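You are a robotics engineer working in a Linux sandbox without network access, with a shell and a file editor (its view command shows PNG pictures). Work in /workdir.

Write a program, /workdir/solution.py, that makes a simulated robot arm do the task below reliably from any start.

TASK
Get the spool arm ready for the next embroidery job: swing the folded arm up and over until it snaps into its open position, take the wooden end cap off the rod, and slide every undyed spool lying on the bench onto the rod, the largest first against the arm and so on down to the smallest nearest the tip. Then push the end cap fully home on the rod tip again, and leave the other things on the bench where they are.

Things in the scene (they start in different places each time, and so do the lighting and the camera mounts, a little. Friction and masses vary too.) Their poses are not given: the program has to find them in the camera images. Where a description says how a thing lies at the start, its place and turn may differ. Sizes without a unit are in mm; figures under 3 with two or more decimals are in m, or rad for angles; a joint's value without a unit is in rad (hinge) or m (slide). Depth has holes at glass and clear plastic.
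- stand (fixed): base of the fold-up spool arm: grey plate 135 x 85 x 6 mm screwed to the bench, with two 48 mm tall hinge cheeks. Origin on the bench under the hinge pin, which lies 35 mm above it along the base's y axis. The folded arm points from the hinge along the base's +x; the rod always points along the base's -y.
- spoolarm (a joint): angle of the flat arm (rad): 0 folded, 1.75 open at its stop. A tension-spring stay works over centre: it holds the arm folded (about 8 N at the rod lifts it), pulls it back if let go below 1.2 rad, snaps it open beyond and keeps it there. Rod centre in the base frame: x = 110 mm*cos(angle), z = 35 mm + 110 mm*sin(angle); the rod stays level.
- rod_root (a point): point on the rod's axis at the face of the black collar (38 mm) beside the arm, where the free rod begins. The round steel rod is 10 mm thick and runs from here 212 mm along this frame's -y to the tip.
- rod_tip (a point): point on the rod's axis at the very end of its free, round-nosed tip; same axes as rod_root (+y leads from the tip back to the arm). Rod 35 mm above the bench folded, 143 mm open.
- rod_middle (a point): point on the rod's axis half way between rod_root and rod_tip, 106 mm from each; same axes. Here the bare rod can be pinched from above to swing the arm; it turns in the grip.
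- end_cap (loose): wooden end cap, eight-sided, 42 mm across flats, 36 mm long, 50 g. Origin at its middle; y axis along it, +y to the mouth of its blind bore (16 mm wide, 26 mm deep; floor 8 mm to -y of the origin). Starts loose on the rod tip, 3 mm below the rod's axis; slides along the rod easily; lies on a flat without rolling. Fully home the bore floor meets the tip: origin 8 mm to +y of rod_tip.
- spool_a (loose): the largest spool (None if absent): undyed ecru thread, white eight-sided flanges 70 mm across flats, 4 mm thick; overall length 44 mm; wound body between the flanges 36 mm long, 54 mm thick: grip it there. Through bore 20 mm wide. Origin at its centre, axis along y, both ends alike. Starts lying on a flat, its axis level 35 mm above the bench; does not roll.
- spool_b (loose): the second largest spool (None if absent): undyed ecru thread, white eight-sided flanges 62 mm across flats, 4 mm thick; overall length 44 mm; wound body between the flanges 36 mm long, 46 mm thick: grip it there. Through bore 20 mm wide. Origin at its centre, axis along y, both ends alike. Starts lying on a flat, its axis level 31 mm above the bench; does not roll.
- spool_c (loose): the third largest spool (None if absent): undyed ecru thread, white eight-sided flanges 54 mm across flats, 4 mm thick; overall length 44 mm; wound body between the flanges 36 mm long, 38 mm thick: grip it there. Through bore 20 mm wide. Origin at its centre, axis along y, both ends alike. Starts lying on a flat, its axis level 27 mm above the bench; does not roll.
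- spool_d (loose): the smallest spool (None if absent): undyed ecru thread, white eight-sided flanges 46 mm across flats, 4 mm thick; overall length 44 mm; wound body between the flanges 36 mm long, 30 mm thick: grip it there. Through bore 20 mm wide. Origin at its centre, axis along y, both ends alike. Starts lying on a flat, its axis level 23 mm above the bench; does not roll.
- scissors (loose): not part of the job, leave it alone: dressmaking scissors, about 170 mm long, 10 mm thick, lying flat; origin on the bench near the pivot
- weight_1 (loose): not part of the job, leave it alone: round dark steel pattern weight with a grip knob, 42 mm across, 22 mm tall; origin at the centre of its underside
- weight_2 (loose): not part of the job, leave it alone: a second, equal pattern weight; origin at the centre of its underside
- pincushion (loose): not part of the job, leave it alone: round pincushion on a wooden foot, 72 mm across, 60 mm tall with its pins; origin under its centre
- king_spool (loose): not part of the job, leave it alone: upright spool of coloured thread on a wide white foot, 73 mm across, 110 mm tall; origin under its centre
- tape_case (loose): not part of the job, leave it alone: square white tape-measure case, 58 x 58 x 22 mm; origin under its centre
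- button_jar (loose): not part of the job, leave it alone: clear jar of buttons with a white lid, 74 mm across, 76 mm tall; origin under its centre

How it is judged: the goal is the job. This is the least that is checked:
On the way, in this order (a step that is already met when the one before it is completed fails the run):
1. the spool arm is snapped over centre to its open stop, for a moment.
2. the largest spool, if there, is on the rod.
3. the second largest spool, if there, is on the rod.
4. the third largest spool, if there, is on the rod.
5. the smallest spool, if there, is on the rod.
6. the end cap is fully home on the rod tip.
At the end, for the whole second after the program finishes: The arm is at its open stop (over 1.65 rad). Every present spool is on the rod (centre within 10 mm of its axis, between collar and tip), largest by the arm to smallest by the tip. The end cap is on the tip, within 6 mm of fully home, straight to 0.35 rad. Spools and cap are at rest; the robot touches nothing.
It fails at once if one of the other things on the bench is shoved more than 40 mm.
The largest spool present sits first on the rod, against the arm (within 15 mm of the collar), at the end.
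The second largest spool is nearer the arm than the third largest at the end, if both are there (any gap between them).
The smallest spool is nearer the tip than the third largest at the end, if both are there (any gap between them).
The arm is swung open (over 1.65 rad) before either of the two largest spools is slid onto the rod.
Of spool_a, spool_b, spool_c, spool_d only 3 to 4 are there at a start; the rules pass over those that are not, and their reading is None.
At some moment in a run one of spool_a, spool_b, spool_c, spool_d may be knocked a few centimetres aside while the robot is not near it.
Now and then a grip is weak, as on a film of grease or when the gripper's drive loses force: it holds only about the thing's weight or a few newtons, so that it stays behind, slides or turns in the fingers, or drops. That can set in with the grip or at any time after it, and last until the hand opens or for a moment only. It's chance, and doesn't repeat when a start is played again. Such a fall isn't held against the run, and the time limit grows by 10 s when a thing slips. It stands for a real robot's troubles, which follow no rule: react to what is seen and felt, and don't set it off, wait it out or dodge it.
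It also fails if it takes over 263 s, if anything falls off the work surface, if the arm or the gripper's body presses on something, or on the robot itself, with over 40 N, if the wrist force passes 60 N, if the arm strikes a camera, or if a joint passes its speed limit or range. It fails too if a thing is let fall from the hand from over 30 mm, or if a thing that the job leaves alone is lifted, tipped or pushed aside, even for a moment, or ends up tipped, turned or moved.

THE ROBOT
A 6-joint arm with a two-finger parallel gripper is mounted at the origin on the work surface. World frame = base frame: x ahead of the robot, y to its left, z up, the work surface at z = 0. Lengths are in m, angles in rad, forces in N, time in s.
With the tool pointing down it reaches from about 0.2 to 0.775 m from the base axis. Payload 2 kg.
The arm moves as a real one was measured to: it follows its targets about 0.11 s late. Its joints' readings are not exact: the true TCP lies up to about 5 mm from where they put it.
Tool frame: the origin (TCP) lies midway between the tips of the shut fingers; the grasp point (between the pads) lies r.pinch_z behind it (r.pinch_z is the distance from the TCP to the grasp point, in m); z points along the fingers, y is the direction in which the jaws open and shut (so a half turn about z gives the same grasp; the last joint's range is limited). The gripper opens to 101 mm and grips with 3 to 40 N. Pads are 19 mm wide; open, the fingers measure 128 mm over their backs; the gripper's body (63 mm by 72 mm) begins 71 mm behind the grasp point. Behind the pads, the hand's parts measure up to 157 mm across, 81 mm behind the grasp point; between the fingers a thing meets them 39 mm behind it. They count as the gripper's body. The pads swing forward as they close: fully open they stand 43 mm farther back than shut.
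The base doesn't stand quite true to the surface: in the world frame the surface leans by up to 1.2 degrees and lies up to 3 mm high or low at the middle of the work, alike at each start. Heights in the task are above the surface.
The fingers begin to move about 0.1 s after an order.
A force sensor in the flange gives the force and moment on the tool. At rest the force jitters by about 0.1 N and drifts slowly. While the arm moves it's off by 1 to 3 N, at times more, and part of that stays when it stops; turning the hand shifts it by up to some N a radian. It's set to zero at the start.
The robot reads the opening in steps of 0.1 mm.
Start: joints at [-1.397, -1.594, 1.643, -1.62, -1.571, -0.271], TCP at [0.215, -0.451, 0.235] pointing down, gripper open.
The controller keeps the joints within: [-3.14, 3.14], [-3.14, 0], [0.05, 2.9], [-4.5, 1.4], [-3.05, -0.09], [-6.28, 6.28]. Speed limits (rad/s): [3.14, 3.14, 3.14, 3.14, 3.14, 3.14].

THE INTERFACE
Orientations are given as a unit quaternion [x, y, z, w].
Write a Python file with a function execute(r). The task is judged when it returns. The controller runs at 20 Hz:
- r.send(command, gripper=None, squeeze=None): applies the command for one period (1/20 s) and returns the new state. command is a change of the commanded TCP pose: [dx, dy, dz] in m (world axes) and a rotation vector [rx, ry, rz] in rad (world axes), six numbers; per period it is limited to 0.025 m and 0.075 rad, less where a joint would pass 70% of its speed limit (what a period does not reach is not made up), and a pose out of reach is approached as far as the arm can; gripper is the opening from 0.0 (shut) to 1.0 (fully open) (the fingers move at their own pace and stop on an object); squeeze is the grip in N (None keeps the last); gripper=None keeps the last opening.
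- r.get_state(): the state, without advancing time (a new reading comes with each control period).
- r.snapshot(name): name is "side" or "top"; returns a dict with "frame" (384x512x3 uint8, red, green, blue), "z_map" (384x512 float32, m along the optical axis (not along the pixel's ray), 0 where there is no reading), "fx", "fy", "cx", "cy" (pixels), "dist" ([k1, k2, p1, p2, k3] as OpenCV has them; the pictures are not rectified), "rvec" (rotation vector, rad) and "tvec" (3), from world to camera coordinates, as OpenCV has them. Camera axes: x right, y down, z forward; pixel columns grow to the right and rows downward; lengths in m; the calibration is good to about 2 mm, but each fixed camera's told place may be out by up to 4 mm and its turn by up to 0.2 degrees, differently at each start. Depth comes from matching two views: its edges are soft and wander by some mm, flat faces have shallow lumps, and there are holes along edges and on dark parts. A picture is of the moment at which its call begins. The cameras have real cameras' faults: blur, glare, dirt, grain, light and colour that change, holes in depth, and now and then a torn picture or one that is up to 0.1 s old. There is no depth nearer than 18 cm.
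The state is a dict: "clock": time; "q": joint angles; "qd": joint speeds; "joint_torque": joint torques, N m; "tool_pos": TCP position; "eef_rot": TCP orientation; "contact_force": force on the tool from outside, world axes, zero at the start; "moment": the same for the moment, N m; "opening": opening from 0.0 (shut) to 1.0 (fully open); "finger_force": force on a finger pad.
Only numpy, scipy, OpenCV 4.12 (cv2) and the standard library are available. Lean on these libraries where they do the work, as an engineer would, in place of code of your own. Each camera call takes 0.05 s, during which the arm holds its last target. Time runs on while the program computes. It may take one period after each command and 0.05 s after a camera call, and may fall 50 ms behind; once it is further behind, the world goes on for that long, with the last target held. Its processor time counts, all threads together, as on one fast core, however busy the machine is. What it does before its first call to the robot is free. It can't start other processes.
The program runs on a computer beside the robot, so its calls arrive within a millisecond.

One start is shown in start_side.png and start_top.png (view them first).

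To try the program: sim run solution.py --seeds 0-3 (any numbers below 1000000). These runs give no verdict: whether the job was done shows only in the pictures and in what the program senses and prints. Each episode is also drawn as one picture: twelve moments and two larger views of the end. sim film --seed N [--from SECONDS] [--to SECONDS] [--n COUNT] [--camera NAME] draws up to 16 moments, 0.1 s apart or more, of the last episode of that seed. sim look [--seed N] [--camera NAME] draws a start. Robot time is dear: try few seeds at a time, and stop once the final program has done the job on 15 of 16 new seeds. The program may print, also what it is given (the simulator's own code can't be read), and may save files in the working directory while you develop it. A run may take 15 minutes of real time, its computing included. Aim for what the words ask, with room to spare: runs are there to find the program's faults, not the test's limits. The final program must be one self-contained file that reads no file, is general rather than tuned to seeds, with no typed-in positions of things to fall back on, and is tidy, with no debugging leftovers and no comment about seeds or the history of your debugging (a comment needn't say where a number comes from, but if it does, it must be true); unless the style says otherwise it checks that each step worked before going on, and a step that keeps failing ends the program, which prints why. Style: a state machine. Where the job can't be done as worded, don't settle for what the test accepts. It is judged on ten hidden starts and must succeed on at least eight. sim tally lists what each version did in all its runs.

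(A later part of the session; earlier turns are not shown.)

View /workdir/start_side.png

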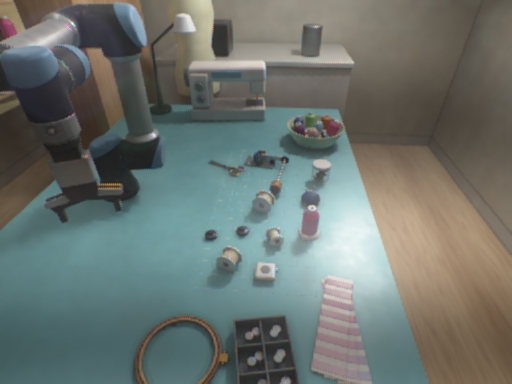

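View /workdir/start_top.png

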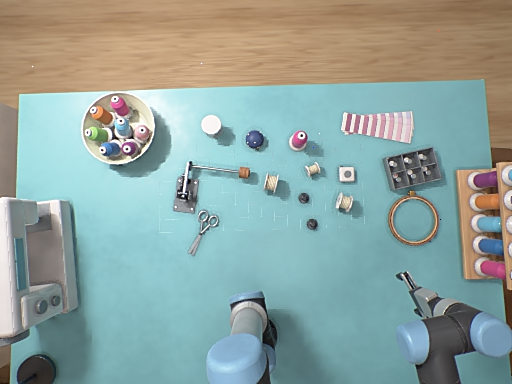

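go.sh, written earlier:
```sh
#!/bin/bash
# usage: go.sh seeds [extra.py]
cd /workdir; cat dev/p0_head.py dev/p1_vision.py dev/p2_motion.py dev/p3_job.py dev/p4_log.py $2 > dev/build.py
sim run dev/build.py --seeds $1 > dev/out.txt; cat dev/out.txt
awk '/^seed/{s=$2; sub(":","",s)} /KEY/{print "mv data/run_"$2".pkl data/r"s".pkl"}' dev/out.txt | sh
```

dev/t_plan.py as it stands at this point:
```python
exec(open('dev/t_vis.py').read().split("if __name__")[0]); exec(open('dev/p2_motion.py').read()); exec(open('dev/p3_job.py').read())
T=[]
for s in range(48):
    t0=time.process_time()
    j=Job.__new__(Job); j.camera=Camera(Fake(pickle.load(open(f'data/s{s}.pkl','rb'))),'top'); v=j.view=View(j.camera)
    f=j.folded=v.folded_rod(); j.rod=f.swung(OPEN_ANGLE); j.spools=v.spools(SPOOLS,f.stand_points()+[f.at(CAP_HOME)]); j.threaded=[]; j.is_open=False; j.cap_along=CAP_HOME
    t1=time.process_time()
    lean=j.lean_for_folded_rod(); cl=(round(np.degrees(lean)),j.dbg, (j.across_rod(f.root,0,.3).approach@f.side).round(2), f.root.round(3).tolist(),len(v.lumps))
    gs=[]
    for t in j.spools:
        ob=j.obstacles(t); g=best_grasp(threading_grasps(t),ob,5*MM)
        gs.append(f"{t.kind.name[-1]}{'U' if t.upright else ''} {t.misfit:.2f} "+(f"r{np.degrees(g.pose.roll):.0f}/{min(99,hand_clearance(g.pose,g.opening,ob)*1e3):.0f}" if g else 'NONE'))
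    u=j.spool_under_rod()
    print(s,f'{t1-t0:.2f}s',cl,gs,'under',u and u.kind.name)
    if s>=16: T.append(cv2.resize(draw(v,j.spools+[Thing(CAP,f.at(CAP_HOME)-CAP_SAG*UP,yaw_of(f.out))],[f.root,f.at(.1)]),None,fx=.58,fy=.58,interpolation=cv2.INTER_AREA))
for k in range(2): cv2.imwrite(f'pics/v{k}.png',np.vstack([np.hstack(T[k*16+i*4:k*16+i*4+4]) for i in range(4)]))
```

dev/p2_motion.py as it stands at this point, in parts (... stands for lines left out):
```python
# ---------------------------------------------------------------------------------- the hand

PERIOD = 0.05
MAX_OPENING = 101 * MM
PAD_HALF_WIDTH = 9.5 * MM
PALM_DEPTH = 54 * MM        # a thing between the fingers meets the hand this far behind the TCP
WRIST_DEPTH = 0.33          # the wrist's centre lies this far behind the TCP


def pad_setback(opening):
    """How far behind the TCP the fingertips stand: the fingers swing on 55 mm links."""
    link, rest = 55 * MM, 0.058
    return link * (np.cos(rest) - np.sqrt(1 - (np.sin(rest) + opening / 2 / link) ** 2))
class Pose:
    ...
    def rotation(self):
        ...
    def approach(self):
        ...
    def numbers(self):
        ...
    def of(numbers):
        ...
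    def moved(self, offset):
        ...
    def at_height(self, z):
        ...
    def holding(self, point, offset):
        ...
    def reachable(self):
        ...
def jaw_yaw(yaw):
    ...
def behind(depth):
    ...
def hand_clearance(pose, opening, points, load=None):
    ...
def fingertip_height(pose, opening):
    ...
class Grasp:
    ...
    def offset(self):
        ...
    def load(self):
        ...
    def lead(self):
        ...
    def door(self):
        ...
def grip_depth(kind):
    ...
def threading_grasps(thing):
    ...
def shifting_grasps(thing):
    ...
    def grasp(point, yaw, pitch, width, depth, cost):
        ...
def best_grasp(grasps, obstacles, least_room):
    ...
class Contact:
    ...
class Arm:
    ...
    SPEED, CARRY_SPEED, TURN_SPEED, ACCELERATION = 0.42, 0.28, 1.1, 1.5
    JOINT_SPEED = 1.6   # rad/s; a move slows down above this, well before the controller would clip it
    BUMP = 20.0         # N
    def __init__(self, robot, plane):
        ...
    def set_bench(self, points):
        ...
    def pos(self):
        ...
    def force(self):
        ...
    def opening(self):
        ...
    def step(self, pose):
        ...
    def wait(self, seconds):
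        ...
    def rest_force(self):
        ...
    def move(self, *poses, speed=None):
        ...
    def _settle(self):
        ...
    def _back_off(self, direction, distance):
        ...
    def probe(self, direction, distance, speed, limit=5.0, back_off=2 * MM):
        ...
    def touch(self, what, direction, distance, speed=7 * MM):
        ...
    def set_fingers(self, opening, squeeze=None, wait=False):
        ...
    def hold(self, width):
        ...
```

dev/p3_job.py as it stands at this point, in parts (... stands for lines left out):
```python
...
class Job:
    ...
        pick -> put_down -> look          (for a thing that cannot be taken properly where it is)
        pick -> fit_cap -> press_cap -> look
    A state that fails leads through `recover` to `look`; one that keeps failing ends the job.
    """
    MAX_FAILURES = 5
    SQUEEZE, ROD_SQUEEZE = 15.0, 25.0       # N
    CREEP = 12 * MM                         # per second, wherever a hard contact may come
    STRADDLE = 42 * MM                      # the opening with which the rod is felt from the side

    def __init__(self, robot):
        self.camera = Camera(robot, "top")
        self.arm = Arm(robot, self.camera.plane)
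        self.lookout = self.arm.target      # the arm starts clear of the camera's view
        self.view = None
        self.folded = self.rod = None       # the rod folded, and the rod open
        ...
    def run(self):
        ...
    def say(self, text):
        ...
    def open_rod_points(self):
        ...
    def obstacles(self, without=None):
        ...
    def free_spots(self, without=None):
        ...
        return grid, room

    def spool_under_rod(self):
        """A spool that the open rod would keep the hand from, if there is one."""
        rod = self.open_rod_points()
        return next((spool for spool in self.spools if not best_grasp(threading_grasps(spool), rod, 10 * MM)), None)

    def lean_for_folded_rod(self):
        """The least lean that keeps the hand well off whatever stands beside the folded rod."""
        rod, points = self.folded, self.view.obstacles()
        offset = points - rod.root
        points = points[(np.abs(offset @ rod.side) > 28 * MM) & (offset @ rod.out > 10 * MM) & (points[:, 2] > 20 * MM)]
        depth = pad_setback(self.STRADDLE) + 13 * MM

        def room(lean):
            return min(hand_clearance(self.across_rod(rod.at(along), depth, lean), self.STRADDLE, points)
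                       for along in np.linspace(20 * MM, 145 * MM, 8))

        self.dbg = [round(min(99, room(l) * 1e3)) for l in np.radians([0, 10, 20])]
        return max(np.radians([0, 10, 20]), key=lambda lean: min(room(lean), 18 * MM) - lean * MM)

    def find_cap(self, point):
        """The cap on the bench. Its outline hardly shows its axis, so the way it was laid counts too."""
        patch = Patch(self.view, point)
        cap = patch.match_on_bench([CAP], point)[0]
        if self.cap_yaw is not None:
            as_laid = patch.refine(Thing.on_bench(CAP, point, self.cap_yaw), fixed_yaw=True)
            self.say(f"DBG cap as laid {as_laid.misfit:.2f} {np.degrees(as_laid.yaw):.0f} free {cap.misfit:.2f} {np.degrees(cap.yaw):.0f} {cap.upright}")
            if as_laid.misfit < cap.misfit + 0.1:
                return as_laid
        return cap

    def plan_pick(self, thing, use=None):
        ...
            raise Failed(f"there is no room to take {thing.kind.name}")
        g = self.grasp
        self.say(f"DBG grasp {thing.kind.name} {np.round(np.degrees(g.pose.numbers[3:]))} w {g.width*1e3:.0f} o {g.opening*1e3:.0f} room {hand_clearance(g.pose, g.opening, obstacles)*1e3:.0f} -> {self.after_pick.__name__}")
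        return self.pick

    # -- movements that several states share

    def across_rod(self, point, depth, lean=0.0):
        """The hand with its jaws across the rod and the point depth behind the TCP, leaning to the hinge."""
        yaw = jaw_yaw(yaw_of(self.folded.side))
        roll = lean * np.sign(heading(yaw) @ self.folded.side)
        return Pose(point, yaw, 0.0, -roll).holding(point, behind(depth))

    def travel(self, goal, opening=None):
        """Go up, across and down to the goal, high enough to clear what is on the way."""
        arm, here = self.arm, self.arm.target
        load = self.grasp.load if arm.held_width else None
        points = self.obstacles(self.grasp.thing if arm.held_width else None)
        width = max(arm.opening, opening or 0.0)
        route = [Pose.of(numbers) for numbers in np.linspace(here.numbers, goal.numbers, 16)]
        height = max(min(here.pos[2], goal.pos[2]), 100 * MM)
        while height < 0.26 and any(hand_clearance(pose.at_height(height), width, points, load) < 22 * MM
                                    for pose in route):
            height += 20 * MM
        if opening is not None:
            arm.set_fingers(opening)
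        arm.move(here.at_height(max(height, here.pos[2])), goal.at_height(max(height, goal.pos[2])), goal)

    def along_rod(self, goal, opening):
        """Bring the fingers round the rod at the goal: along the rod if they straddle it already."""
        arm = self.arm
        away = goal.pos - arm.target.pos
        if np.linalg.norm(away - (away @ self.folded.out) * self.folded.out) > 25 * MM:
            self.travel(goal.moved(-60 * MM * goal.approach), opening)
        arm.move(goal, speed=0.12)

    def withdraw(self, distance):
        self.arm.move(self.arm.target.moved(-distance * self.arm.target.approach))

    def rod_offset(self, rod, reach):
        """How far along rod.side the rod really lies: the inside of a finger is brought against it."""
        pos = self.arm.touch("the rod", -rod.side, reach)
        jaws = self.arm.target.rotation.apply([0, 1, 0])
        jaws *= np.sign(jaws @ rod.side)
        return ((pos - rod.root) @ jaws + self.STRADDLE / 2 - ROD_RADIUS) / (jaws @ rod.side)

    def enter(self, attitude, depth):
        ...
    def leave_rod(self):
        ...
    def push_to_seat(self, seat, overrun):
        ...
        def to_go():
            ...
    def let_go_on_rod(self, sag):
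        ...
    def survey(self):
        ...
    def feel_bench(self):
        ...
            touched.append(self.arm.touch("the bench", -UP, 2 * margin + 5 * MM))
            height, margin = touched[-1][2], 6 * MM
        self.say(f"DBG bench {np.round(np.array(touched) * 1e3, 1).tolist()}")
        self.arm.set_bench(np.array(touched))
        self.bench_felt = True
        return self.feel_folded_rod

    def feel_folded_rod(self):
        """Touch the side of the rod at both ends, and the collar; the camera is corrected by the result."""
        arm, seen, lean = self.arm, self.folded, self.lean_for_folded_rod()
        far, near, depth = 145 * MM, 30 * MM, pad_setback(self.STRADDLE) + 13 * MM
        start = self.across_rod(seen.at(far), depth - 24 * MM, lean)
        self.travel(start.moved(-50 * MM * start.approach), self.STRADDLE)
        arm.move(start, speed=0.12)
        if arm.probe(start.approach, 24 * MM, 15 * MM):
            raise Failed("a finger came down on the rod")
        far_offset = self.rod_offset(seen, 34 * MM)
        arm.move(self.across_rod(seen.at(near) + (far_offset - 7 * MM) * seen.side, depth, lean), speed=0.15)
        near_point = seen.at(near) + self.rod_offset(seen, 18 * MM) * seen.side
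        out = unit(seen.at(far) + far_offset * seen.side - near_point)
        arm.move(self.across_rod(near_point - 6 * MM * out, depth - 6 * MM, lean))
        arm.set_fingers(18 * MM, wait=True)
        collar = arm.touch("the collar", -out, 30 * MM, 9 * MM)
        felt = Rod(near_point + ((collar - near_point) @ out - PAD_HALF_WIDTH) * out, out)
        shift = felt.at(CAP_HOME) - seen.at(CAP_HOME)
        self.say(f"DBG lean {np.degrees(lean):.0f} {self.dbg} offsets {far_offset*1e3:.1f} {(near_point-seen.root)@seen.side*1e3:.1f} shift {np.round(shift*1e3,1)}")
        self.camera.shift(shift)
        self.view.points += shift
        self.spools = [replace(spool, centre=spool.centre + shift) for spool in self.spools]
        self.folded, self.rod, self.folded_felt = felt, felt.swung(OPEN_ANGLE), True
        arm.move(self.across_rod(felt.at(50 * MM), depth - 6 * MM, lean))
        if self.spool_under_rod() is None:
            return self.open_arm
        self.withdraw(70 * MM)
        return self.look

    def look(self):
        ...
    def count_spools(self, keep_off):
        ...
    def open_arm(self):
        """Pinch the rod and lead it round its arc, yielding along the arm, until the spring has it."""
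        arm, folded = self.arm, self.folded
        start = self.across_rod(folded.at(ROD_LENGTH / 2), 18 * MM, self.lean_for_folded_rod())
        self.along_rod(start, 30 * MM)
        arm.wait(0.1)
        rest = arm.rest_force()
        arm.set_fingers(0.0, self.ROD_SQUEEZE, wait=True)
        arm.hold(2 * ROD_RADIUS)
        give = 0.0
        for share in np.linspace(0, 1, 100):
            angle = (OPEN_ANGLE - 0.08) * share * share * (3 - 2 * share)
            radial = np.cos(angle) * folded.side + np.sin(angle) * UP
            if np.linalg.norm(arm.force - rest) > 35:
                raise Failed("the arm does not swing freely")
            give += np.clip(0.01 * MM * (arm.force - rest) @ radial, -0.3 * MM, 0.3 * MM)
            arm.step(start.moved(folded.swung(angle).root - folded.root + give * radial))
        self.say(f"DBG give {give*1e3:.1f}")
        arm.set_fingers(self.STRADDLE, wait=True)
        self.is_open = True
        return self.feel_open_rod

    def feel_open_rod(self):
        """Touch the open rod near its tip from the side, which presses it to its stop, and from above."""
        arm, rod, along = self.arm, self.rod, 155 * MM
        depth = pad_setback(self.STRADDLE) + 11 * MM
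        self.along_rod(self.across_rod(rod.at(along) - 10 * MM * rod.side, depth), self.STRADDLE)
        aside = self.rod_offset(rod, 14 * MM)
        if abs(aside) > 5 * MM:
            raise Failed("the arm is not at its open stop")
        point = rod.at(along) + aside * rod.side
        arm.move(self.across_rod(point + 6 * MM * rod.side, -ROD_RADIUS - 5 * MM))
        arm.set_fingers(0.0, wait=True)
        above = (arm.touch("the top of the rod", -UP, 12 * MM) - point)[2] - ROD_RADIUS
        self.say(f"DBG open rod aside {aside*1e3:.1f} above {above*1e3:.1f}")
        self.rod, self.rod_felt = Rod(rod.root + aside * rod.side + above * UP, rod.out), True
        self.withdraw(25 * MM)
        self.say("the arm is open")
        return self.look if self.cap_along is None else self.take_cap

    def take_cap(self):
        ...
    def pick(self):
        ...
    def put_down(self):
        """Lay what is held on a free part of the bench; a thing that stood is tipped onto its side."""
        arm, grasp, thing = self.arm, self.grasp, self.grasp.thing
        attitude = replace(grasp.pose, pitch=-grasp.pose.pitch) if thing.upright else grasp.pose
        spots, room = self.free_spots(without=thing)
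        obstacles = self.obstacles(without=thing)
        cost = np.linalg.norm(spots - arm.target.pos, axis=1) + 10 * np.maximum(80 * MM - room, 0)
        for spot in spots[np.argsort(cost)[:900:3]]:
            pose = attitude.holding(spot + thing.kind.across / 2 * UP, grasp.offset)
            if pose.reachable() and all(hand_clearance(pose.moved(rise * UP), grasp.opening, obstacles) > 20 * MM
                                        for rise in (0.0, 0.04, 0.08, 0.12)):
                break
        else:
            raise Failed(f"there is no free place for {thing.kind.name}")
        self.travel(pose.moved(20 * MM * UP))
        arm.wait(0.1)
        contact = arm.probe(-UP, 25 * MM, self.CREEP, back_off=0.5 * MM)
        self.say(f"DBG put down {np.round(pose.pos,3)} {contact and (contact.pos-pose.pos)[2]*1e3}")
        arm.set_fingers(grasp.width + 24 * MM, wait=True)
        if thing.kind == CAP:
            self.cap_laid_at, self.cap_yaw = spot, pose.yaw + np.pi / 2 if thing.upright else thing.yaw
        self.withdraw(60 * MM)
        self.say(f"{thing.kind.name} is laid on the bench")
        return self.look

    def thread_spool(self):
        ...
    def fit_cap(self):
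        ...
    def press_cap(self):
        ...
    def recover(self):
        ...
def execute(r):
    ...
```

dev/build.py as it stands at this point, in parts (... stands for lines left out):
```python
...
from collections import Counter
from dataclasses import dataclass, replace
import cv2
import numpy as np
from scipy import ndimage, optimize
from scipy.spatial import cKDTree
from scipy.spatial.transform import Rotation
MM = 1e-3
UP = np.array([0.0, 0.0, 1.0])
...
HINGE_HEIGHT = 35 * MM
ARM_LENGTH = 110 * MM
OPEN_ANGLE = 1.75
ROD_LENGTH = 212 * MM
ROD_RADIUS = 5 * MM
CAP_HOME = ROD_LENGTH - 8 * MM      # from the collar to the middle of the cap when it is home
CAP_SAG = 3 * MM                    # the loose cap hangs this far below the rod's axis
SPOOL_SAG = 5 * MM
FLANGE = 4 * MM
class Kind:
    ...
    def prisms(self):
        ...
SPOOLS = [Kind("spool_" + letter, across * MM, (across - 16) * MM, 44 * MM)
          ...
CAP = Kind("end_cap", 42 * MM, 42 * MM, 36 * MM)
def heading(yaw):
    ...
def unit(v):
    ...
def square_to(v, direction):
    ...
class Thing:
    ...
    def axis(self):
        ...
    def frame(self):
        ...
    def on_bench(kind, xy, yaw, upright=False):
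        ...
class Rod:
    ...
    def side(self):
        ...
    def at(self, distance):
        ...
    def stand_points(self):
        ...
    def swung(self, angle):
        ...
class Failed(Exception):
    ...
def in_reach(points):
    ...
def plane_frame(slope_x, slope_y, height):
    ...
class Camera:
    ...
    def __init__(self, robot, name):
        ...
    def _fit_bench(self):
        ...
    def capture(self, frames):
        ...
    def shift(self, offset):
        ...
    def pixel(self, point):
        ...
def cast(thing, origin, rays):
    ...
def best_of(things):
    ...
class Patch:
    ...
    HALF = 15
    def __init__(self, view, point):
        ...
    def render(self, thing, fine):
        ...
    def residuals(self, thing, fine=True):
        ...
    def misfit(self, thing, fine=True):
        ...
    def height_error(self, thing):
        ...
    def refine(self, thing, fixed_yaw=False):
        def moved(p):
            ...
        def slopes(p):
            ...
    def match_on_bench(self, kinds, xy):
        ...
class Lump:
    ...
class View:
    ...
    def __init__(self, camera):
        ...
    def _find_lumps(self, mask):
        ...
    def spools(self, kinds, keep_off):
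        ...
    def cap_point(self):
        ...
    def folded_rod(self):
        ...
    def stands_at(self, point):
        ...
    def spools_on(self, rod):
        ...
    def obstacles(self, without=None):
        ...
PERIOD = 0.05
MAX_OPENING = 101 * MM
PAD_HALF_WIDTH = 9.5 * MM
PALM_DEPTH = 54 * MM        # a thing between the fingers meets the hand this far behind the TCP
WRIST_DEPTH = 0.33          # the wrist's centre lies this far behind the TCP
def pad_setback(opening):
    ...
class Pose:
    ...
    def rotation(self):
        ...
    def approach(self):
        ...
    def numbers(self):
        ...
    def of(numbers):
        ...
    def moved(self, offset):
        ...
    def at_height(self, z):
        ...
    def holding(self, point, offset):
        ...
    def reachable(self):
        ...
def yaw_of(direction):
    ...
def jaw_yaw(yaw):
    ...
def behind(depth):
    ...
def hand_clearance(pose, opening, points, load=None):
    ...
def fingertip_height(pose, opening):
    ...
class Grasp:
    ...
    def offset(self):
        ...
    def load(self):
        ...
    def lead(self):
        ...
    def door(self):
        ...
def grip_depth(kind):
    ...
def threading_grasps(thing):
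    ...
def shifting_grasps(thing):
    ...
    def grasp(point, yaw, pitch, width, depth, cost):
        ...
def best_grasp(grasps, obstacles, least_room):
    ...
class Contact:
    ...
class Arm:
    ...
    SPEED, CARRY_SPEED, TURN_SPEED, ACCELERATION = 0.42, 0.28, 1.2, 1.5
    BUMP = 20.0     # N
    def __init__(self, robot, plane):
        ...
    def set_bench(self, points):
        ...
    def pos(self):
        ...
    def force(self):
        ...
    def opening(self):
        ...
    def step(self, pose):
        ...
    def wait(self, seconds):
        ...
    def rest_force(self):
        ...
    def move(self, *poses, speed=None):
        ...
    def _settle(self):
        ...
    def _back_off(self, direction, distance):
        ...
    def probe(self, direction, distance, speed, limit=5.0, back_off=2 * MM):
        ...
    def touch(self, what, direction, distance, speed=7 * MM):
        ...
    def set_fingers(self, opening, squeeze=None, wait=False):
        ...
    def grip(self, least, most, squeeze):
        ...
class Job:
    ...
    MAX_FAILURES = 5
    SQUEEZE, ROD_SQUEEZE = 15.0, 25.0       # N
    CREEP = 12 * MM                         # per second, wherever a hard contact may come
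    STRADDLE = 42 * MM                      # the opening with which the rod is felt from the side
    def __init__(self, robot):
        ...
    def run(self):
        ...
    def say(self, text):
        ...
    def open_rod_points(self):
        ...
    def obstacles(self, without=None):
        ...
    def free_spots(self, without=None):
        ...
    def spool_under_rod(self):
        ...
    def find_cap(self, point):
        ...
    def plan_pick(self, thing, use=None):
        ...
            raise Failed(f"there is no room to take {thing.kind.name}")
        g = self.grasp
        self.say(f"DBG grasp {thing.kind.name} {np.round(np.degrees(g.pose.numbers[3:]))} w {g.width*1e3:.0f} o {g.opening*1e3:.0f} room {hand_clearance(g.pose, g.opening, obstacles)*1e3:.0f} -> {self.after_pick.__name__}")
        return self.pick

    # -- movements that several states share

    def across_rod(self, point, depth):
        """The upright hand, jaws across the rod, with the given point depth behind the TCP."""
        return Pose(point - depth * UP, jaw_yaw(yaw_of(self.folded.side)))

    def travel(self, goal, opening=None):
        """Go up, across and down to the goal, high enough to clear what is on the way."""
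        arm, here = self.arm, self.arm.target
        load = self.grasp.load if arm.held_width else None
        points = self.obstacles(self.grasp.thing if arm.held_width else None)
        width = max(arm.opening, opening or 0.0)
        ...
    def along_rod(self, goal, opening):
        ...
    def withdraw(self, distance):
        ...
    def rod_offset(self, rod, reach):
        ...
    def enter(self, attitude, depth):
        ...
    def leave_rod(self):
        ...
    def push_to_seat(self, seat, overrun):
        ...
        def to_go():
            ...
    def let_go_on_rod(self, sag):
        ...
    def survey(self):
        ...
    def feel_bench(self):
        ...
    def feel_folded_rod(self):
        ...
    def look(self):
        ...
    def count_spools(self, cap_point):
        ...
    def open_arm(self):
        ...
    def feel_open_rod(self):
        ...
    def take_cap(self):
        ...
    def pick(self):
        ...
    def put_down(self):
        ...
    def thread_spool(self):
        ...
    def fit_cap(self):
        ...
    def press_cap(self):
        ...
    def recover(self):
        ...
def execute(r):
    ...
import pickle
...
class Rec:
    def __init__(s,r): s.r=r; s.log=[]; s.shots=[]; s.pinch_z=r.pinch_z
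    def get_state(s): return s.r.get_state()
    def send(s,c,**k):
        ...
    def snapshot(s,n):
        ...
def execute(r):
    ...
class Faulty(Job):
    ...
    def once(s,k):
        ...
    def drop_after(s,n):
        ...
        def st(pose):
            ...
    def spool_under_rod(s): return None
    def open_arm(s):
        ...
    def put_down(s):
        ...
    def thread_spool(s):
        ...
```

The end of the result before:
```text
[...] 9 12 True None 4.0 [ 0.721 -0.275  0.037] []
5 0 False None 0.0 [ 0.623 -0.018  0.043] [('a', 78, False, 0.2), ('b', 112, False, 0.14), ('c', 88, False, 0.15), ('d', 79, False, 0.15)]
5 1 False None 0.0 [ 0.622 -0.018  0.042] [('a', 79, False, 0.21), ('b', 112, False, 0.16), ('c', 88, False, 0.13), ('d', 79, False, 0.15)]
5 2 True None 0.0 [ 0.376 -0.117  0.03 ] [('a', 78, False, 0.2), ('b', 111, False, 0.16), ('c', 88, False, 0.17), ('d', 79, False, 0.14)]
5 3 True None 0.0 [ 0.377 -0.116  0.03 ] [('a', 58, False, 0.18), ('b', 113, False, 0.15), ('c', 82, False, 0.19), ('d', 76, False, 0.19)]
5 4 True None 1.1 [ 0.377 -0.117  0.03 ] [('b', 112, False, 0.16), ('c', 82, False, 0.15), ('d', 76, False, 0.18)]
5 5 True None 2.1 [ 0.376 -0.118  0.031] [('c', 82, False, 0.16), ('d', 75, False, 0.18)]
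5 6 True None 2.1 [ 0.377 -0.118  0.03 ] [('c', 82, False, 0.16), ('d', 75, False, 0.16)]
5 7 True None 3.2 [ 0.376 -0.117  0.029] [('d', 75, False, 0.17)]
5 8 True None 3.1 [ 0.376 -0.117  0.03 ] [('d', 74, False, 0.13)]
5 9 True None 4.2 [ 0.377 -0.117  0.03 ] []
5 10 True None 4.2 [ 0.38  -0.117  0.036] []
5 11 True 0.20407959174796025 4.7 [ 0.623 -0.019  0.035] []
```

```bash
cd /workdir; export OMP_NUM_THREADS=1 OPENBLAS_NUM_THREADS=1; python3 - <<'E'
exec(open('dev/ed.py').read())
s=open('dev/p2_motion.py').read()
s=sub(s,"PAD_HALF_WIDTH = 9.5 * MM\n","PAD_HALF_WIDTH = 9.5 * MM\nFINGER_THICKNESS = 13.5 * MM\n")
open('dev/p2_motion.py','w').write(s)
s=open('dev/p3_job.py').read()
s=between(s,"    def across_rod","    def travel",'''    def across_rod(self, point, depth):
        """The upright hand, jaws across the rod, with the given point depth behind the TCP."""
        return Pose(point - depth * UP, jaw_yaw(yaw_of(self.folded.side)))

''')
s=between(s,"    def lean_for_folded_rod","    def find_cap",'''    def roomy_place(self, choices, aside, opening):
        """The first of these distances along the folded rod at which the hand, that far aside, has room."""
        rod, points = self.folded, self.view.obstacles()
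        offset = points - rod.root
        is_rod = np.abs(offset @ rod.side) < np.where(offset @ rod.out > CAP_HOME - 25 * MM, 28 * MM, 14 * MM)
        points = points[~is_rod & (offset @ rod.out > 10 * MM) & (points[:, 2] > 15 * MM)]

        def room(along):
            return hand_clearance(self.across_rod(rod.at(along) + aside * rod.side, 18 * MM), opening, points)

        best = max(choices, key=lambda along: min(room(along), 18 * MM))
        self.dbg = round(best * 1e3), round(min(99, room(best) * 1e3))
        if room(best) < 4 * MM:
            raise Failed("there is no room for the hand at the folded rod")
        return best

''')
s=between(s,"    def along_rod","    def withdraw","")
s=between(s,"    def rod_offset","    def enter","")
s=sub(s,"    STRADDLE = 42 * MM                      # the opening with which the rod is felt from the side\n","    STRADDLE = 42 * MM                      # the opening of the fingers round the open rod\n")
s=between(s,"    def feel_folded_rod","        shift = felt.at",'''    def feel_folded_rod(self):
        """Touch the rod at both ends from the hinge's side, then the collar, and correct the camera by that."""
        arm, seen = self.arm, self.folded
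        depth, to_axis = 11 * MM, FINGER_THICKNESS + ROD_RADIUS

        def beside(point, gap):
            return self.across_rod(point - (to_axis + gap) * seen.side, depth)

        def axis_point():
            return (arm.touch("the rod", seen.side, 32 * MM) + to_axis * seen.side) * [1, 1, 0] + HINGE_HEIGHT * UP

        far = self.roomy_place(np.array([145, 130, 115, 100]) * MM, -to_axis - 14 * MM, 0.0)
        self.travel(beside(seen.at(far), 14 * MM).moved(20 * MM * UP), opening=0.0)
        if arm.probe(-UP, 20 * MM, 15 * MM):
            raise Failed("the fingers came down on the rod")
        far_point = axis_point()
        arm.move(beside(far_point - (far - 32 * MM) * seen.out, 7 * MM), speed=0.15)
        near_point = axis_point()
        out = unit(far_point - near_point)
        arm.move(beside(near_point - 8 * MM * out, 2 * MM))
        collar = arm.touch("the collar", -out, 30 * MM, 9 * MM)
        felt = Rod(near_point + ((collar - near_point) @ out - PAD_HALF_WIDTH) * out, out)
''')
s=between(s,'        self.say(f"DBG lean','        self.camera.shift','        self.say(f"DBG far {self.dbg} shift {np.round(shift*1e3,1)} yaw {np.degrees(yaw_of(out)-yaw_of(seen.out)):.1f}")\n')
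s=between(s,"        arm.move(self.across_rod(felt.at(50","    def look",'''        arm.move(arm.target.moved(12 * MM * out))
        return self.open_arm if self.spool_under_rod() is None else self.look

''')
s=between(s,"        start = self.across_rod(folded.at(ROD_LENGTH / 2)","        arm.wait(0.1)",'''        opening = 20 * MM
        along = self.roomy_place(ROD_LENGTH / 2 + np.array([0, -16, 16, -32, 32, -48, 48, -64]) * MM, 0.0, opening)
        self.say(f"DBG pinch at {self.dbg}")
        start = self.across_rod(folded.at(along), 19 * MM)
        self.travel(start.moved(32 * MM * UP), opening)
        arm.move(start, speed=0.08)
''')
s=between(s,"        depth = pad_setback(self.STRADDLE) + 11 * MM\n        self.along_rod","        if abs(aside)",'''        beside = self.across_rod(rod.at(along) - 10 * MM * rod.side, pad_setback(self.STRADDLE) + 11 * MM)
        if np.linalg.norm(square_to(beside.pos - arm.target.pos, rod.out)) > 30 * MM:
            self.travel(beside.moved(35 * MM * UP), self.STRADDLE)
        arm.move(beside, speed=0.12)
        aside = (arm.touch("the rod", -rod.side, 14 * MM) - rod.root) @ rod.side + self.STRADDLE / 2 - ROD_RADIUS
''')
s=sub(s,"if abs(aside) > 5 * MM","if abs(aside) > 6 * MM")
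open('dev/p3_job.py','w').write(s)
s=open('dev/t_plan.py').read()
s=between(s,"    lean=j.lean","    gs=[]","    j.roomy_place(np.array([145, 130, 115, 100]) * MM,-.0325,0.); cl=[j.dbg]; j.roomy_place(ROD_LENGTH / 2 + np.array([0, -16, 16, -32, 32, -48, 48, -64]) * MM, 0.0,.02); cl.append(j.dbg)\n")
open('dev/t_plan.py','w').write(s)
E
python3 dev/t_plan.py | cut -c1-40 | paste - - -
cat > dev/fault2.py <<'E'

class Faulty(Job):
    """Development only: stands the second spool on its end before it is threaded."""
    done=False
    def plan_pick(s,thing,use=None):
        if use==s.thread_spool and len(s.threaded)==1 and not s.done and s.spool_count==3:
            g=best_grasp([g for g in shifting_grasps(thing) if g.width==thing.kind.across and abs(g.pose.pitch)<.8],s.obstacles(thing),5*MM)
            if g:
                s.done=True; s.grasp=g; s.after_pick=s.stand_up; s.say('FAULT standing it up'); return s.pick
        return Job.plan_pick(s,thing,use)
    def stand_up(s):
        s.grasp.thing.upright=True
        return s.put_down
JOB=Faulty
E
sed -i 's/spare = 7.*//' dev/p3_job.py; dev/go.sh 3,18,39,45 dev/fault2.py
```

```text
0 0.49s [(145, 91), (106, 47)] ['a 0.19 	1 0.52s [(145, 60), (106, 25)] ['a 0.17 	2 0.51s [(145, 40), (106, 62)] ['a 0.16 
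3 0.49s [(145, 44), (58, 21)] ['a 0.15 r	4 0.37s [(145, 99), (106, 99)] ['a 0.21 	5 0.50s [(145, 63), (106, 47)] ['a 0.19 
6 0.41s [(145, 48), (106, 89)] ['a 0.25 	7 0.47s [(145, 58), (106, 22)] ['a 0.19 	8 0.51s [(145, 61), (106, 32)] ['a 0.20 
9 0.51s [(145, 70), (106, 87)] ['a 0.20 	10 0.51s [(145, 99), (106, 99)] ['a 0.17	11 0.48s [(145, 99), (106, 99)] ['a 0.24
12 0.35s [(145, 99), (106, 99)] ['a 0.17	13 0.47s [(145, 65), (106, 77)] ['a 0.21	14 0.46s [(145, 34), (106, 40)] ['a 0.18
15 0.50s [(145, 37), (106, 55)] ['a 0.15	16 0.49s [(145, 83), (106, 46)] ['a 0.22	17 0.47s [(145, 99), (106, 98)] ['a 0.13
18 0.47s [(145, 51), (138, 24)] ['a 0.19	19 0.37s [(145, 99), (106, 58)] ['a 0.19	20 0.49s [(145, 99), (106, 99)] ['a 0.20
21 0.48s [(145, 99), (106, 99)] ['a 0.18	22 0.48s [(145, 66), (106, 28)] ['a 0.21	23 0.61s [(145, 66), (106, 82)] ['a 0.18
24 0.43s [(145, 99), (106, 99)] ['a 0.21	25 0.41s [(145, 99), (106, 99)] ['a 0.14	26 0.37s [(145, 99), (106, 71)] ['a 0.19
27 0.51s [(145, 75), (106, 64)] ['a 0.19	28 0.50s [(145, 99), (106, 99)] ['a 0.15	29 0.39s [(145, 99), (106, 99)] ['a 0.16
30 0.49s [(145, 55), (106, 51)] ['a 0.16	31 0.39s [(145, 89), (106, 48)] ['a 0.18	32 0.40s [(145, 55), (154, 24)] ['a 0.27
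33 0.41s [(145, 66), (106, 47)] ['a 0.17	34 0.50s [(145, 99), (106, 99)] ['a 0.20	35 0.50s [(145, 99), (106, 99)] ['a 0.14
36 0.54s [(145, 99), (106, 99)] ['a 0.15	37 0.43s [(145, 99), (106, 99)] ['a 0.23	38 0.52s [(145, 67), (106, 62)] ['a 0.15
39 0.42s [(145, 99), (106, 57)] ['a 0.29	40 0.43s [(145, 33), (106, 38)] ['a 0.13	41 0.40s [(145, 44), (106, 62)] ['a 0.16
42 0.50s [(145, 99), (106, 65)] ['a 0.16	43 0.52s [(145, 99), (106, 77)] ['a 0.22	44 0.42s [(145, 60), (106, 78)] ['a 0.20
45 0.42s [(145, 48), (154, 23)] ['a 0.18	46 0.41s [(145, 54), (74, 23)] ['a 0.20 	47 0.53s [(145, 99), (106, 69)] ['a 0.19
seed 3: ran (169.33 s, 2.48 s of it while the program computed)
  peaks (forces smoothed over 0.04 s; joint_speed as a share of its limit): {'wrist_N': 41.04, 'joint_speed': 0.43}
  printed:
       0.2 s  found spool_a, spool_b, spool_c, spool_d
      12.2 s  DBG bench [[450.1, -270.0, -5.9], [660.1, -150.0, -6.0], [500.1, 90.0, -5.1]]
      22.7 s  DBG far (145, 45) shift [-2.5  2.8  0. ] yaw 0.4
      23.1 s  DBG pinch at (58, 21)
      23.5 s  open_arm failed: the hand bumped into something
      24.1 s  recover failed: the hand bumped into something
      28.4 s  DBG look open False cap 0.204 [0.685 0.016 0.035] on rod 0.0 [('a', [508.0, -22.0], 115, False, 0.14), ('b', [539.0, -356.0], 122, False, 0.14), ('c', [615.0, -63.0], 95, False, 0.14), ('d', [650.0, -240.0], 81, False, 0.14)]
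      28.4 s  DBG pinch at (58, 22)
      39.0 s  DBG give 3.4
      44.5 s  DBG open rod aside -0.3 above -0.4
      45.0 s  the arm is open
      47.6 s  DBG cap width 44.1
      50.3 s  the cap is off
      53.8 s  DBG put down [ 0.51  -0.21   0.002] 1.5046820418631608
      54.9 s  end_cap is laid on the bench
      57.1 s  DBG look open True cap None [ 0.518 -0.21   0.035] on rod 0.1 [('a', [508.0, -22.0], 114, False, 0.15), ('b', [539.0, -357.0], 122, False, 0.15), ('c', [615.0, -63.0], 97, False, 0.15), ('d', [627.0, -173.0], 82, False, 0.16)]
      57.1 s  DBG grasp spool_a [204.   0.  20.] w 54 o 78 room 15 -> thread_spool
      65.9 s  DBG grip 57.5
      78.9 s  DBG seat 0.8 [-0.9 -8.2  1.2]
      80.5 s  spool_a is on the rod
      83.5 s  DBG look open True cap None [ 0.517 -0.209  0.035] on rod 1.4 [('b', [539.0, -357.0], 122, False, 0.15), ('c', [615.0, -62.0], 97, False, 0.13), ('d', [627.0, -173.0], 83, False, 0.16)]
      83.5 s  DBG grasp spool_b [212.   0.   0.] w 46 o 70 room 20 -> thread_spool
      89.6 s  DBG grip 45.7
     101.0 s  DBG seat 0.9 [-1.2 -8.8  0.6]
     102.5 s  spool_b is on the rod
     105.6 s  DBG look open True cap None [ 0.518 -0.21   0.035] on rod 2.2 [('c', [615.0, -63.0], 97, False, 0.16), ('d', [627.0, -173.0], 82, False, 0.15)]
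     105.6 s  DBG grasp spool_c [187.   0.   0.] w 38 o 62 room 23 -> thread_spool
     112.0 s  DBG grip 37.8
     121.3 s  DBG seat 0.7 [ 0.3 -7.1  0.3]
     122.8 s  spool_c is on the rod
     125.6 s  DBG look open True cap None [ 0.518 -0.21   0.035] on rod 3.0 [('d', [627.0, -173.0], 82, False, 0.16)]
     125.6 s  DBG grasp spool_d [172.   0. -10.] w 30 o 54 room 13 -> thread_spool
     133.1 s  DBG grip 30.7
     142.3 s  DBG seat 0.5 [-0.2 -8.5 -0.2]
     143.9 s  spool_d is on the rod
     146.7 s  DBG look open True cap None [ 0.518 -0.21   0.035] on rod 3.8 []
     146.7 s  DBG cap as laid 0.15 92 free 0.15 90 False
     146.7 s  DBG grasp end_cap [182.   0.   0.] w 42 o 66 room 41 -> fit_cap
     152.1 s  DBG grip 42.0
     158.6 s  DBG seat 1.3 [ 0.1 -7.9 -0.8]
     165.1 s  the cap is home (felt -1.1 mm from where it should be)
     167.6 s  DBG look open True cap 0.204 [0.547 0.231 0.035] on rod 4.5 []
     167.6 s  done: the arm is open, the spools are on the rod and the cap is home
    KEY 2.19770
seed 18: ran (178.12 s, 2.82 s of it while the program computed)
  peaks (forces smoothed over 0.04 s; joint_speed as a share of its limit): {'wrist_N': 37.74, 'joint_speed': 0.56}
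  printed:
       0.2 s  found spool_a, spool_b, spool_c, spool_d
      12.8 s  DBG bench [[440.0, -240.1, -6.1], [610.1, -300.0, -6.5], [490.1, 80.0, -6.7]]
      22.9 s  DBG far (145, 49) shift [-1.5 -1.1  0. ] yaw 0.5
      23.3 s  DBG pinch at (138, 23)
      23.7 s  open_arm failed: the hand bumped into something
      24.3 s  recover failed: the hand bumped into something
      28.4 s  DBG look open False cap 0.204 [ 0.661 -0.029  0.035] on rod 0.0 [('a', [677.0, -208.0], 101, False, 0.18), ('b', [524.0, -194.0], 60, False, 0.49), ('c', [414.0, -93.0], 109, False, 0.17), ('d', [671.0, -123.0], 50, False, 0.15)]
      28.4 s  DBG pinch at (138, 24)
      38.7 s  DBG give 3.5
      43.3 s  DBG open rod aside -0.3 above -0.4
      43.8 s  the arm is open
      46.4 s  DBG cap width 44.0
      49.1 s  the cap is off
      53.1 s  DBG put down [0.45  0.05  0.002] 1.4576521523771815
      54.3 s  end_cap is laid on the bench
      57.1 s  DBG look open True cap None [0.449 0.05  0.035] on rod 0.1 [('a', [677.0, -208.0], 100, False, 0.19), ('b', [524.0, -194.0], 60, False, 0.42), ('c', [413.0, -93.0], 109, False, 0.17), ('d', [672.0, -123.0], 49, False, 0.14)]
      57.1 s  DBG grasp spool_a [190.   0.   0.] w 54 o 78 room 21 -> thread_spool
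      63.6 s  DBG grip 53.7
      64.1 s  pick failed: it slipped out of the fingers
      67.8 s  DBG look open True cap None [0.449 0.051 0.035] on rod 0.0 [('a', [677.0, -208.0], 99, False, 0.22), ('b', [524.0, -194.0], 61, False, 0.41), ('c', [414.0, -93.0], 109, False, 0.19), ('d', [672.0, -123.0], 49, False, 0.16)]
      67.8 s  DBG grasp spool_a [189.   0.   0.] w 54 o 78 room 20 -> thread_spool
      74.4 s  DBG grip 53.9
      87.1 s  DBG seat -0.2 [-2.1 -7.8  0.9]
      88.6 s  spool_a is on the rod
      91.6 s  DBG look open True cap None [0.45  0.05  0.035] on rod 1.3 [('b', [524.0, -194.0], 61, False, 0.43), ('c', [414.0, -93.0], 108, False, 0.17), ('d', [671.0, -123.0], 50, False, 0.17)]
      91.6 s  DBG grasp spool_b [151.   0.   0.] w 46 o 70 room 17 -> thread_spool
      97.9 s  DBG grip 45.8
     108.5 s  DBG seat -0.2 [-2.4 -7.6  1.8]
     110.1 s  spool_b is on the rod
     113.1 s  DBG look open True cap None [0.451 0.05  0.036] on rod 2.1 [('c', [414.0, -93.0], 108, False, 0.19), ('d', [671.0, -123.0], 50, False, 0.16)]
     113.1 s  DBG grasp spool_c [198.   0.   0.] w 38 o 62 room 24 -> thread_spool
     118.9 s  DBG grip 37.8
     128.5 s  DBG seat 0.5 [-2.6 -8.8  1.3]
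     130.0 s  spool_c is on the rod
     132.7 s  DBG look open True cap None [0.451 0.051 0.036] on rod 3.1 [('d', [672.0, -123.0], 50, False, 0.15)]
     132.7 s  DBG grasp spool_d [140.   0.  10.] w 30 o 54 room 14 -> thread_spool
     140.4 s  DBG grip 30.8
     149.8 s  DBG seat -0.9 [-1.5 -9.4 -0.4]
     151.3 s  spool_d is on the rod
     154.1 s  DBG look open True cap None [0.451 0.05  0.036] on rod 4.1 []
     154.1 s  DBG cap as laid 0.12 81 free 0.12 79 False
     154.1 s  DBG grasp end_cap [171.   0.   0.] w 42 o 58 room 10 -> fit_cap
     160.2 s  DBG grip 41.7
     167.3 s  DBG seat 0.2 [-1.9 -7.5  0.2]
     173.8 s  the cap is home (felt -1.1 mm from where it should be)
     176.4 s  DBG look open True cap 0.204 [0.569 0.209 0.035] on rod 4.6 []
     176.4 s  done: the arm is open, the spools are on the rod and the cap is home
    KEY 2.19349
seed 39: ran (177.88 s, 2.18 s of it while the program computed)
  peaks (forces smoothed over 0.04 s; joint_speed as a share of its limit): {'wrist_N': 40.09, 'joint_speed': 0.6}
  printed:
       0.2 s  found spool_a, spool_c, spool_d
      12.0 s  DBG bench [[350.1, -160.0, -2.2], [650.1, -170.0, -3.6], [460.0, 100.0, -2.1]]
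      22.1 s  DBG far (145, 99) shift [-1.   0.2  0. ] yaw 0.9
      22.6 s  DBG pinch at (106, 58)
      23.0 s  open_arm failed: the hand bumped into something
      23.6 s  recover failed: the hand bumped into something
      28.0 s  DBG look open False cap 0.204 [0.649 0.061 0.035] on rod 0.0 [('a', [475.0, -165.0], 115, False, 0.3), ('c', [596.0, -65.0], 54, False, 0.17), ('d', [465.0, -28.0], 105, False, 0.15)]
      28.0 s  DBG pinch at (106, 58)
      38.3 s  DBG give 3.1
      43.2 s  DBG open rod aside -0.5 above -0.5
      43.7 s  the arm is open
      46.4 s  DBG cap width 43.4
      49.1 s  the cap is off
      52.7 s  DBG put down [0.35  0.06  0.002] 0.9472361143862975
      53.9 s  end_cap is laid on the bench
      56.5 s  DBG look open True cap None [0.355 0.058 0.035] on rod 0.2 [('a', [476.0, -165.0], 116, False, 0.32), ('c', [596.0, -65.0], 54, False, 0.16), ('d', [465.0, -28.0], 106, False, 0.13)]
      56.5 s  DBG grasp spool_a [206.   0.   0.] w 54 o 78 room 23 -> thread_spool
      62.5 s  DBG grip 53.7
      74.7 s  DBG seat 1.9 [-1.7 -9.3  1.6]
      76.3 s  spool_a is on the rod
      79.5 s  DBG look open True cap None [0.356 0.058 0.035] on rod 1.3 [('c', [596.0, -65.0], 54, False, 0.16), ('d', [465.0, -28.0], 105, False, 0.14)]
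      79.5 s  FAULT standing it up
      87.7 s  DBG grip 53.4
      94.0 s  DBG put down [ 0.551 -0.202  0.034] 2.1334529002916685
      95.2 s  spool_c is laid on the bench
      97.8 s  DBG look open True cap None [0.356 0.057 0.035] on rod 1.4 [('c', [563.0, -189.0], 9, True, 0.26), ('d', [465.0, -28.0], 105, False, 0.15)]
      97.8 s  DBG grasp spool_c [189. -45.   0.] w 54 o 70 room 22 -> put_down
     103.9 s  DBG grip 53.5
     110.2 s  DBG put down [ 0.569 -0.303  0.014] 2.6501331216453092
     111.4 s  spool_c is laid on the bench
     113.6 s  DBG look open True cap None [0.357 0.057 0.037] on rod 1.1 [('c', [570.0, -312.0], 98, False, 0.13), ('d', [465.0, -28.0], 106, False, 0.13)]
     113.6 s  DBG grasp spool_c [188.   0.   0.] w 38 o 62 room 21 -> thread_spool
     119.3 s  DBG grip 37.8
     130.5 s  DBG seat 3.2 [-1.9 -7.4  1.2]
     132.1 s  spool_c is on the rod
     135.1 s  DBG look open True cap None [0.356 0.057 0.036] on rod 2.2 [('d', [465.0, -28.0], 106, False, 0.14)]
     135.1 s  DBG grasp spool_d [196.   0.   0.] w 30 o 54 room 52 -> thread_spool
     141.0 s  DBG grip 29.7
     150.1 s  DBG seat 1.7 [-1.5 -8.1  1.3]
     151.6 s  spool_d is on the rod
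     154.7 s  DBG look open True cap None [0.356 0.057 0.036] on rod 3.0 []
     154.7 s  DBG cap as laid 0.12 86 free 0.12 84 False
     154.7 s  DBG grasp end_cap [176.   0.   0.] w 42 o 66 room 66 -> fit_cap
     160.5 s  DBG grip 42.0
     167.1 s  DBG seat 0.9 [-1.4 -8.5  0.6]
     173.6 s  the cap is home (felt -1.0 mm from where it should be)
     176.2 s  DBG look open True cap 0.204 [0.536 0.29  0.035] on rod 3.7 []
     176.2 s  done: the arm is open, the spools are on the rod and the cap is home
    KEY 2.16647
seed 45: ran (177.16 s, 2.26 s of it while the program computed)
  peaks (forces smoothed over 0.04 s; joint_speed as a share of its limit): {'wrist_N': 39.11, 'joint_speed': 0.62}
  printed:
       0.2 s  found spool_a, spool_b, spool_d
      11.6 s  DBG bench [[390.0, -300.0, -1.5], [630.1, -250.0, -2.6], [500.2, 50.0, -1.2]]
      21.8 s  DBG far (145, 49) shift [-5.4  3.9  0. ] yaw 0.8
      22.2 s  DBG pinch at (154, 23)
      22.6 s  open_arm failed: the hand bumped into something
      23.2 s  recover failed: the hand bumped into something
      27.5 s  DBG look open False cap 0.204 [0.715 0.01  0.035] on rod 0.0 [('a', [642.0, -124.0], 99, False, 0.19), ('b', [491.0, -250.0], 69, False, 0.15), ('d', [542.0, -129.0], 69, False, 0.14)]
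      27.5 s  DBG pinch at (154, 24)
      37.6 s  DBG give 3.4
      42.2 s  DBG open rod aside -0.3 above -0.5
      42.8 s  the arm is open
      45.4 s  DBG cap width 44.1
      48.1 s  the cap is off
      52.0 s  DBG put down [0.49  0.01  0.002] 1.4517470629660254
      53.1 s  end_cap is laid on the bench
      55.9 s  DBG look open True cap None [0.495 0.009 0.037] on rod 0.0 [('a', [625.0, -174.0], 98, False, 0.19), ('b', [491.0, -250.0], 69, False, 0.18), ('d', [542.0, -129.0], 70, False, 0.16)]
      55.9 s  DBG grasp spool_a [188.   0.   0.] w 54 o 78 room 22 -> thread_spool
      62.2 s  DBG grip 53.7
      74.2 s  DBG seat 0.3 [ 0.1 -7.4  1. ]
      75.8 s  spool_a is on the rod
      78.8 s  DBG look open True cap None [0.495 0.009 0.036] on rod 1.1 [('b', [491.0, -250.0], 69, False, 0.16), ('d', [542.0, -129.0], 70, False, 0.13)]
      78.8 s  FAULT standing it up
      87.2 s  DBG grip 61.6
      94.1 s  DBG put down [ 0.486 -0.245  0.036] -3.805031452164598
      95.3 s  spool_b is laid on the bench
      97.5 s  DBG look open True cap None [0.495 0.009 0.036] on rod 1.2 [('b', [478.0, -264.0], 26, True, 0.2), ('d', [542.0, -129.0], 69, False, 0.12)]
      97.5 s  DBG grasp spool_b [206. -45.   0.] w 62 o 78 room 38 -> put_down
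     103.2 s  DBG grip 61.6
     109.8 s  DBG put down [ 0.498 -0.386  0.016] 0.5481906733505858
     111.0 s  spool_b is laid on the bench
     113.0 s  DBG look open True cap None [0.494 0.009 0.036] on rod 1.1 [('b', [499.0, -391.0], 115, False, 0.17), ('d', [542.0, -129.0], 70, False, 0.13)]
     113.0 s  DBG grasp spool_b [205.   0.   0.] w 46 o 70 room 20 -> thread_spool
     118.6 s  DBG grip 45.7
     129.9 s  DBG seat 3.1 [ 1.5 -7.9 -2.8]
     131.4 s  spool_b is on the rod
     134.3 s  DBG look open True cap None [0.494 0.009 0.037] on rod 2.1 [('d', [542.0, -129.0], 69, False, 0.14)]
     134.3 s  DBG grasp spool_d [159.   0.   0.] w 30 o 54 room 66 -> thread_spool
     140.1 s  DBG grip 29.6
     149.6 s  DBG seat 0.4 [ 0.5 -7.7 -0.2]
     151.1 s  spool_d is on the rod
     153.8 s  DBG look open True cap None [0.495 0.009 0.037] on rod 3.0 []
     153.8 s  DBG cap as laid 0.14 97 free 0.14 94 False
     153.8 s  DBG grasp end_cap [187.   0.   0.] w 42 o 66 room 22 -> fit_cap
     159.5 s  DBG grip 41.7
     166.5 s  DBG seat -0.2 [ 1.6 -7.8 -1.5]
     173.0 s  the cap is home (felt -1.1 mm from where it should be)
     175.5 s  DBG look open True cap 0.204 [0.558 0.211 0.035] on rod 3.6 []
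     175.5 s  done: the arm is open, the spools are on the rod and the cap is home
    KEY 2.16131
seed 3 drawn, picture: /workdir/pics/film_61_3.png
seed 18 drawn, picture: /workdir/pics/film_61_18.png
seed 39 drawn, picture: /workdir/pics/film_61_39.png
seed 45 drawn, picture: /workdir/pics/film_61_45.png
4 run
```

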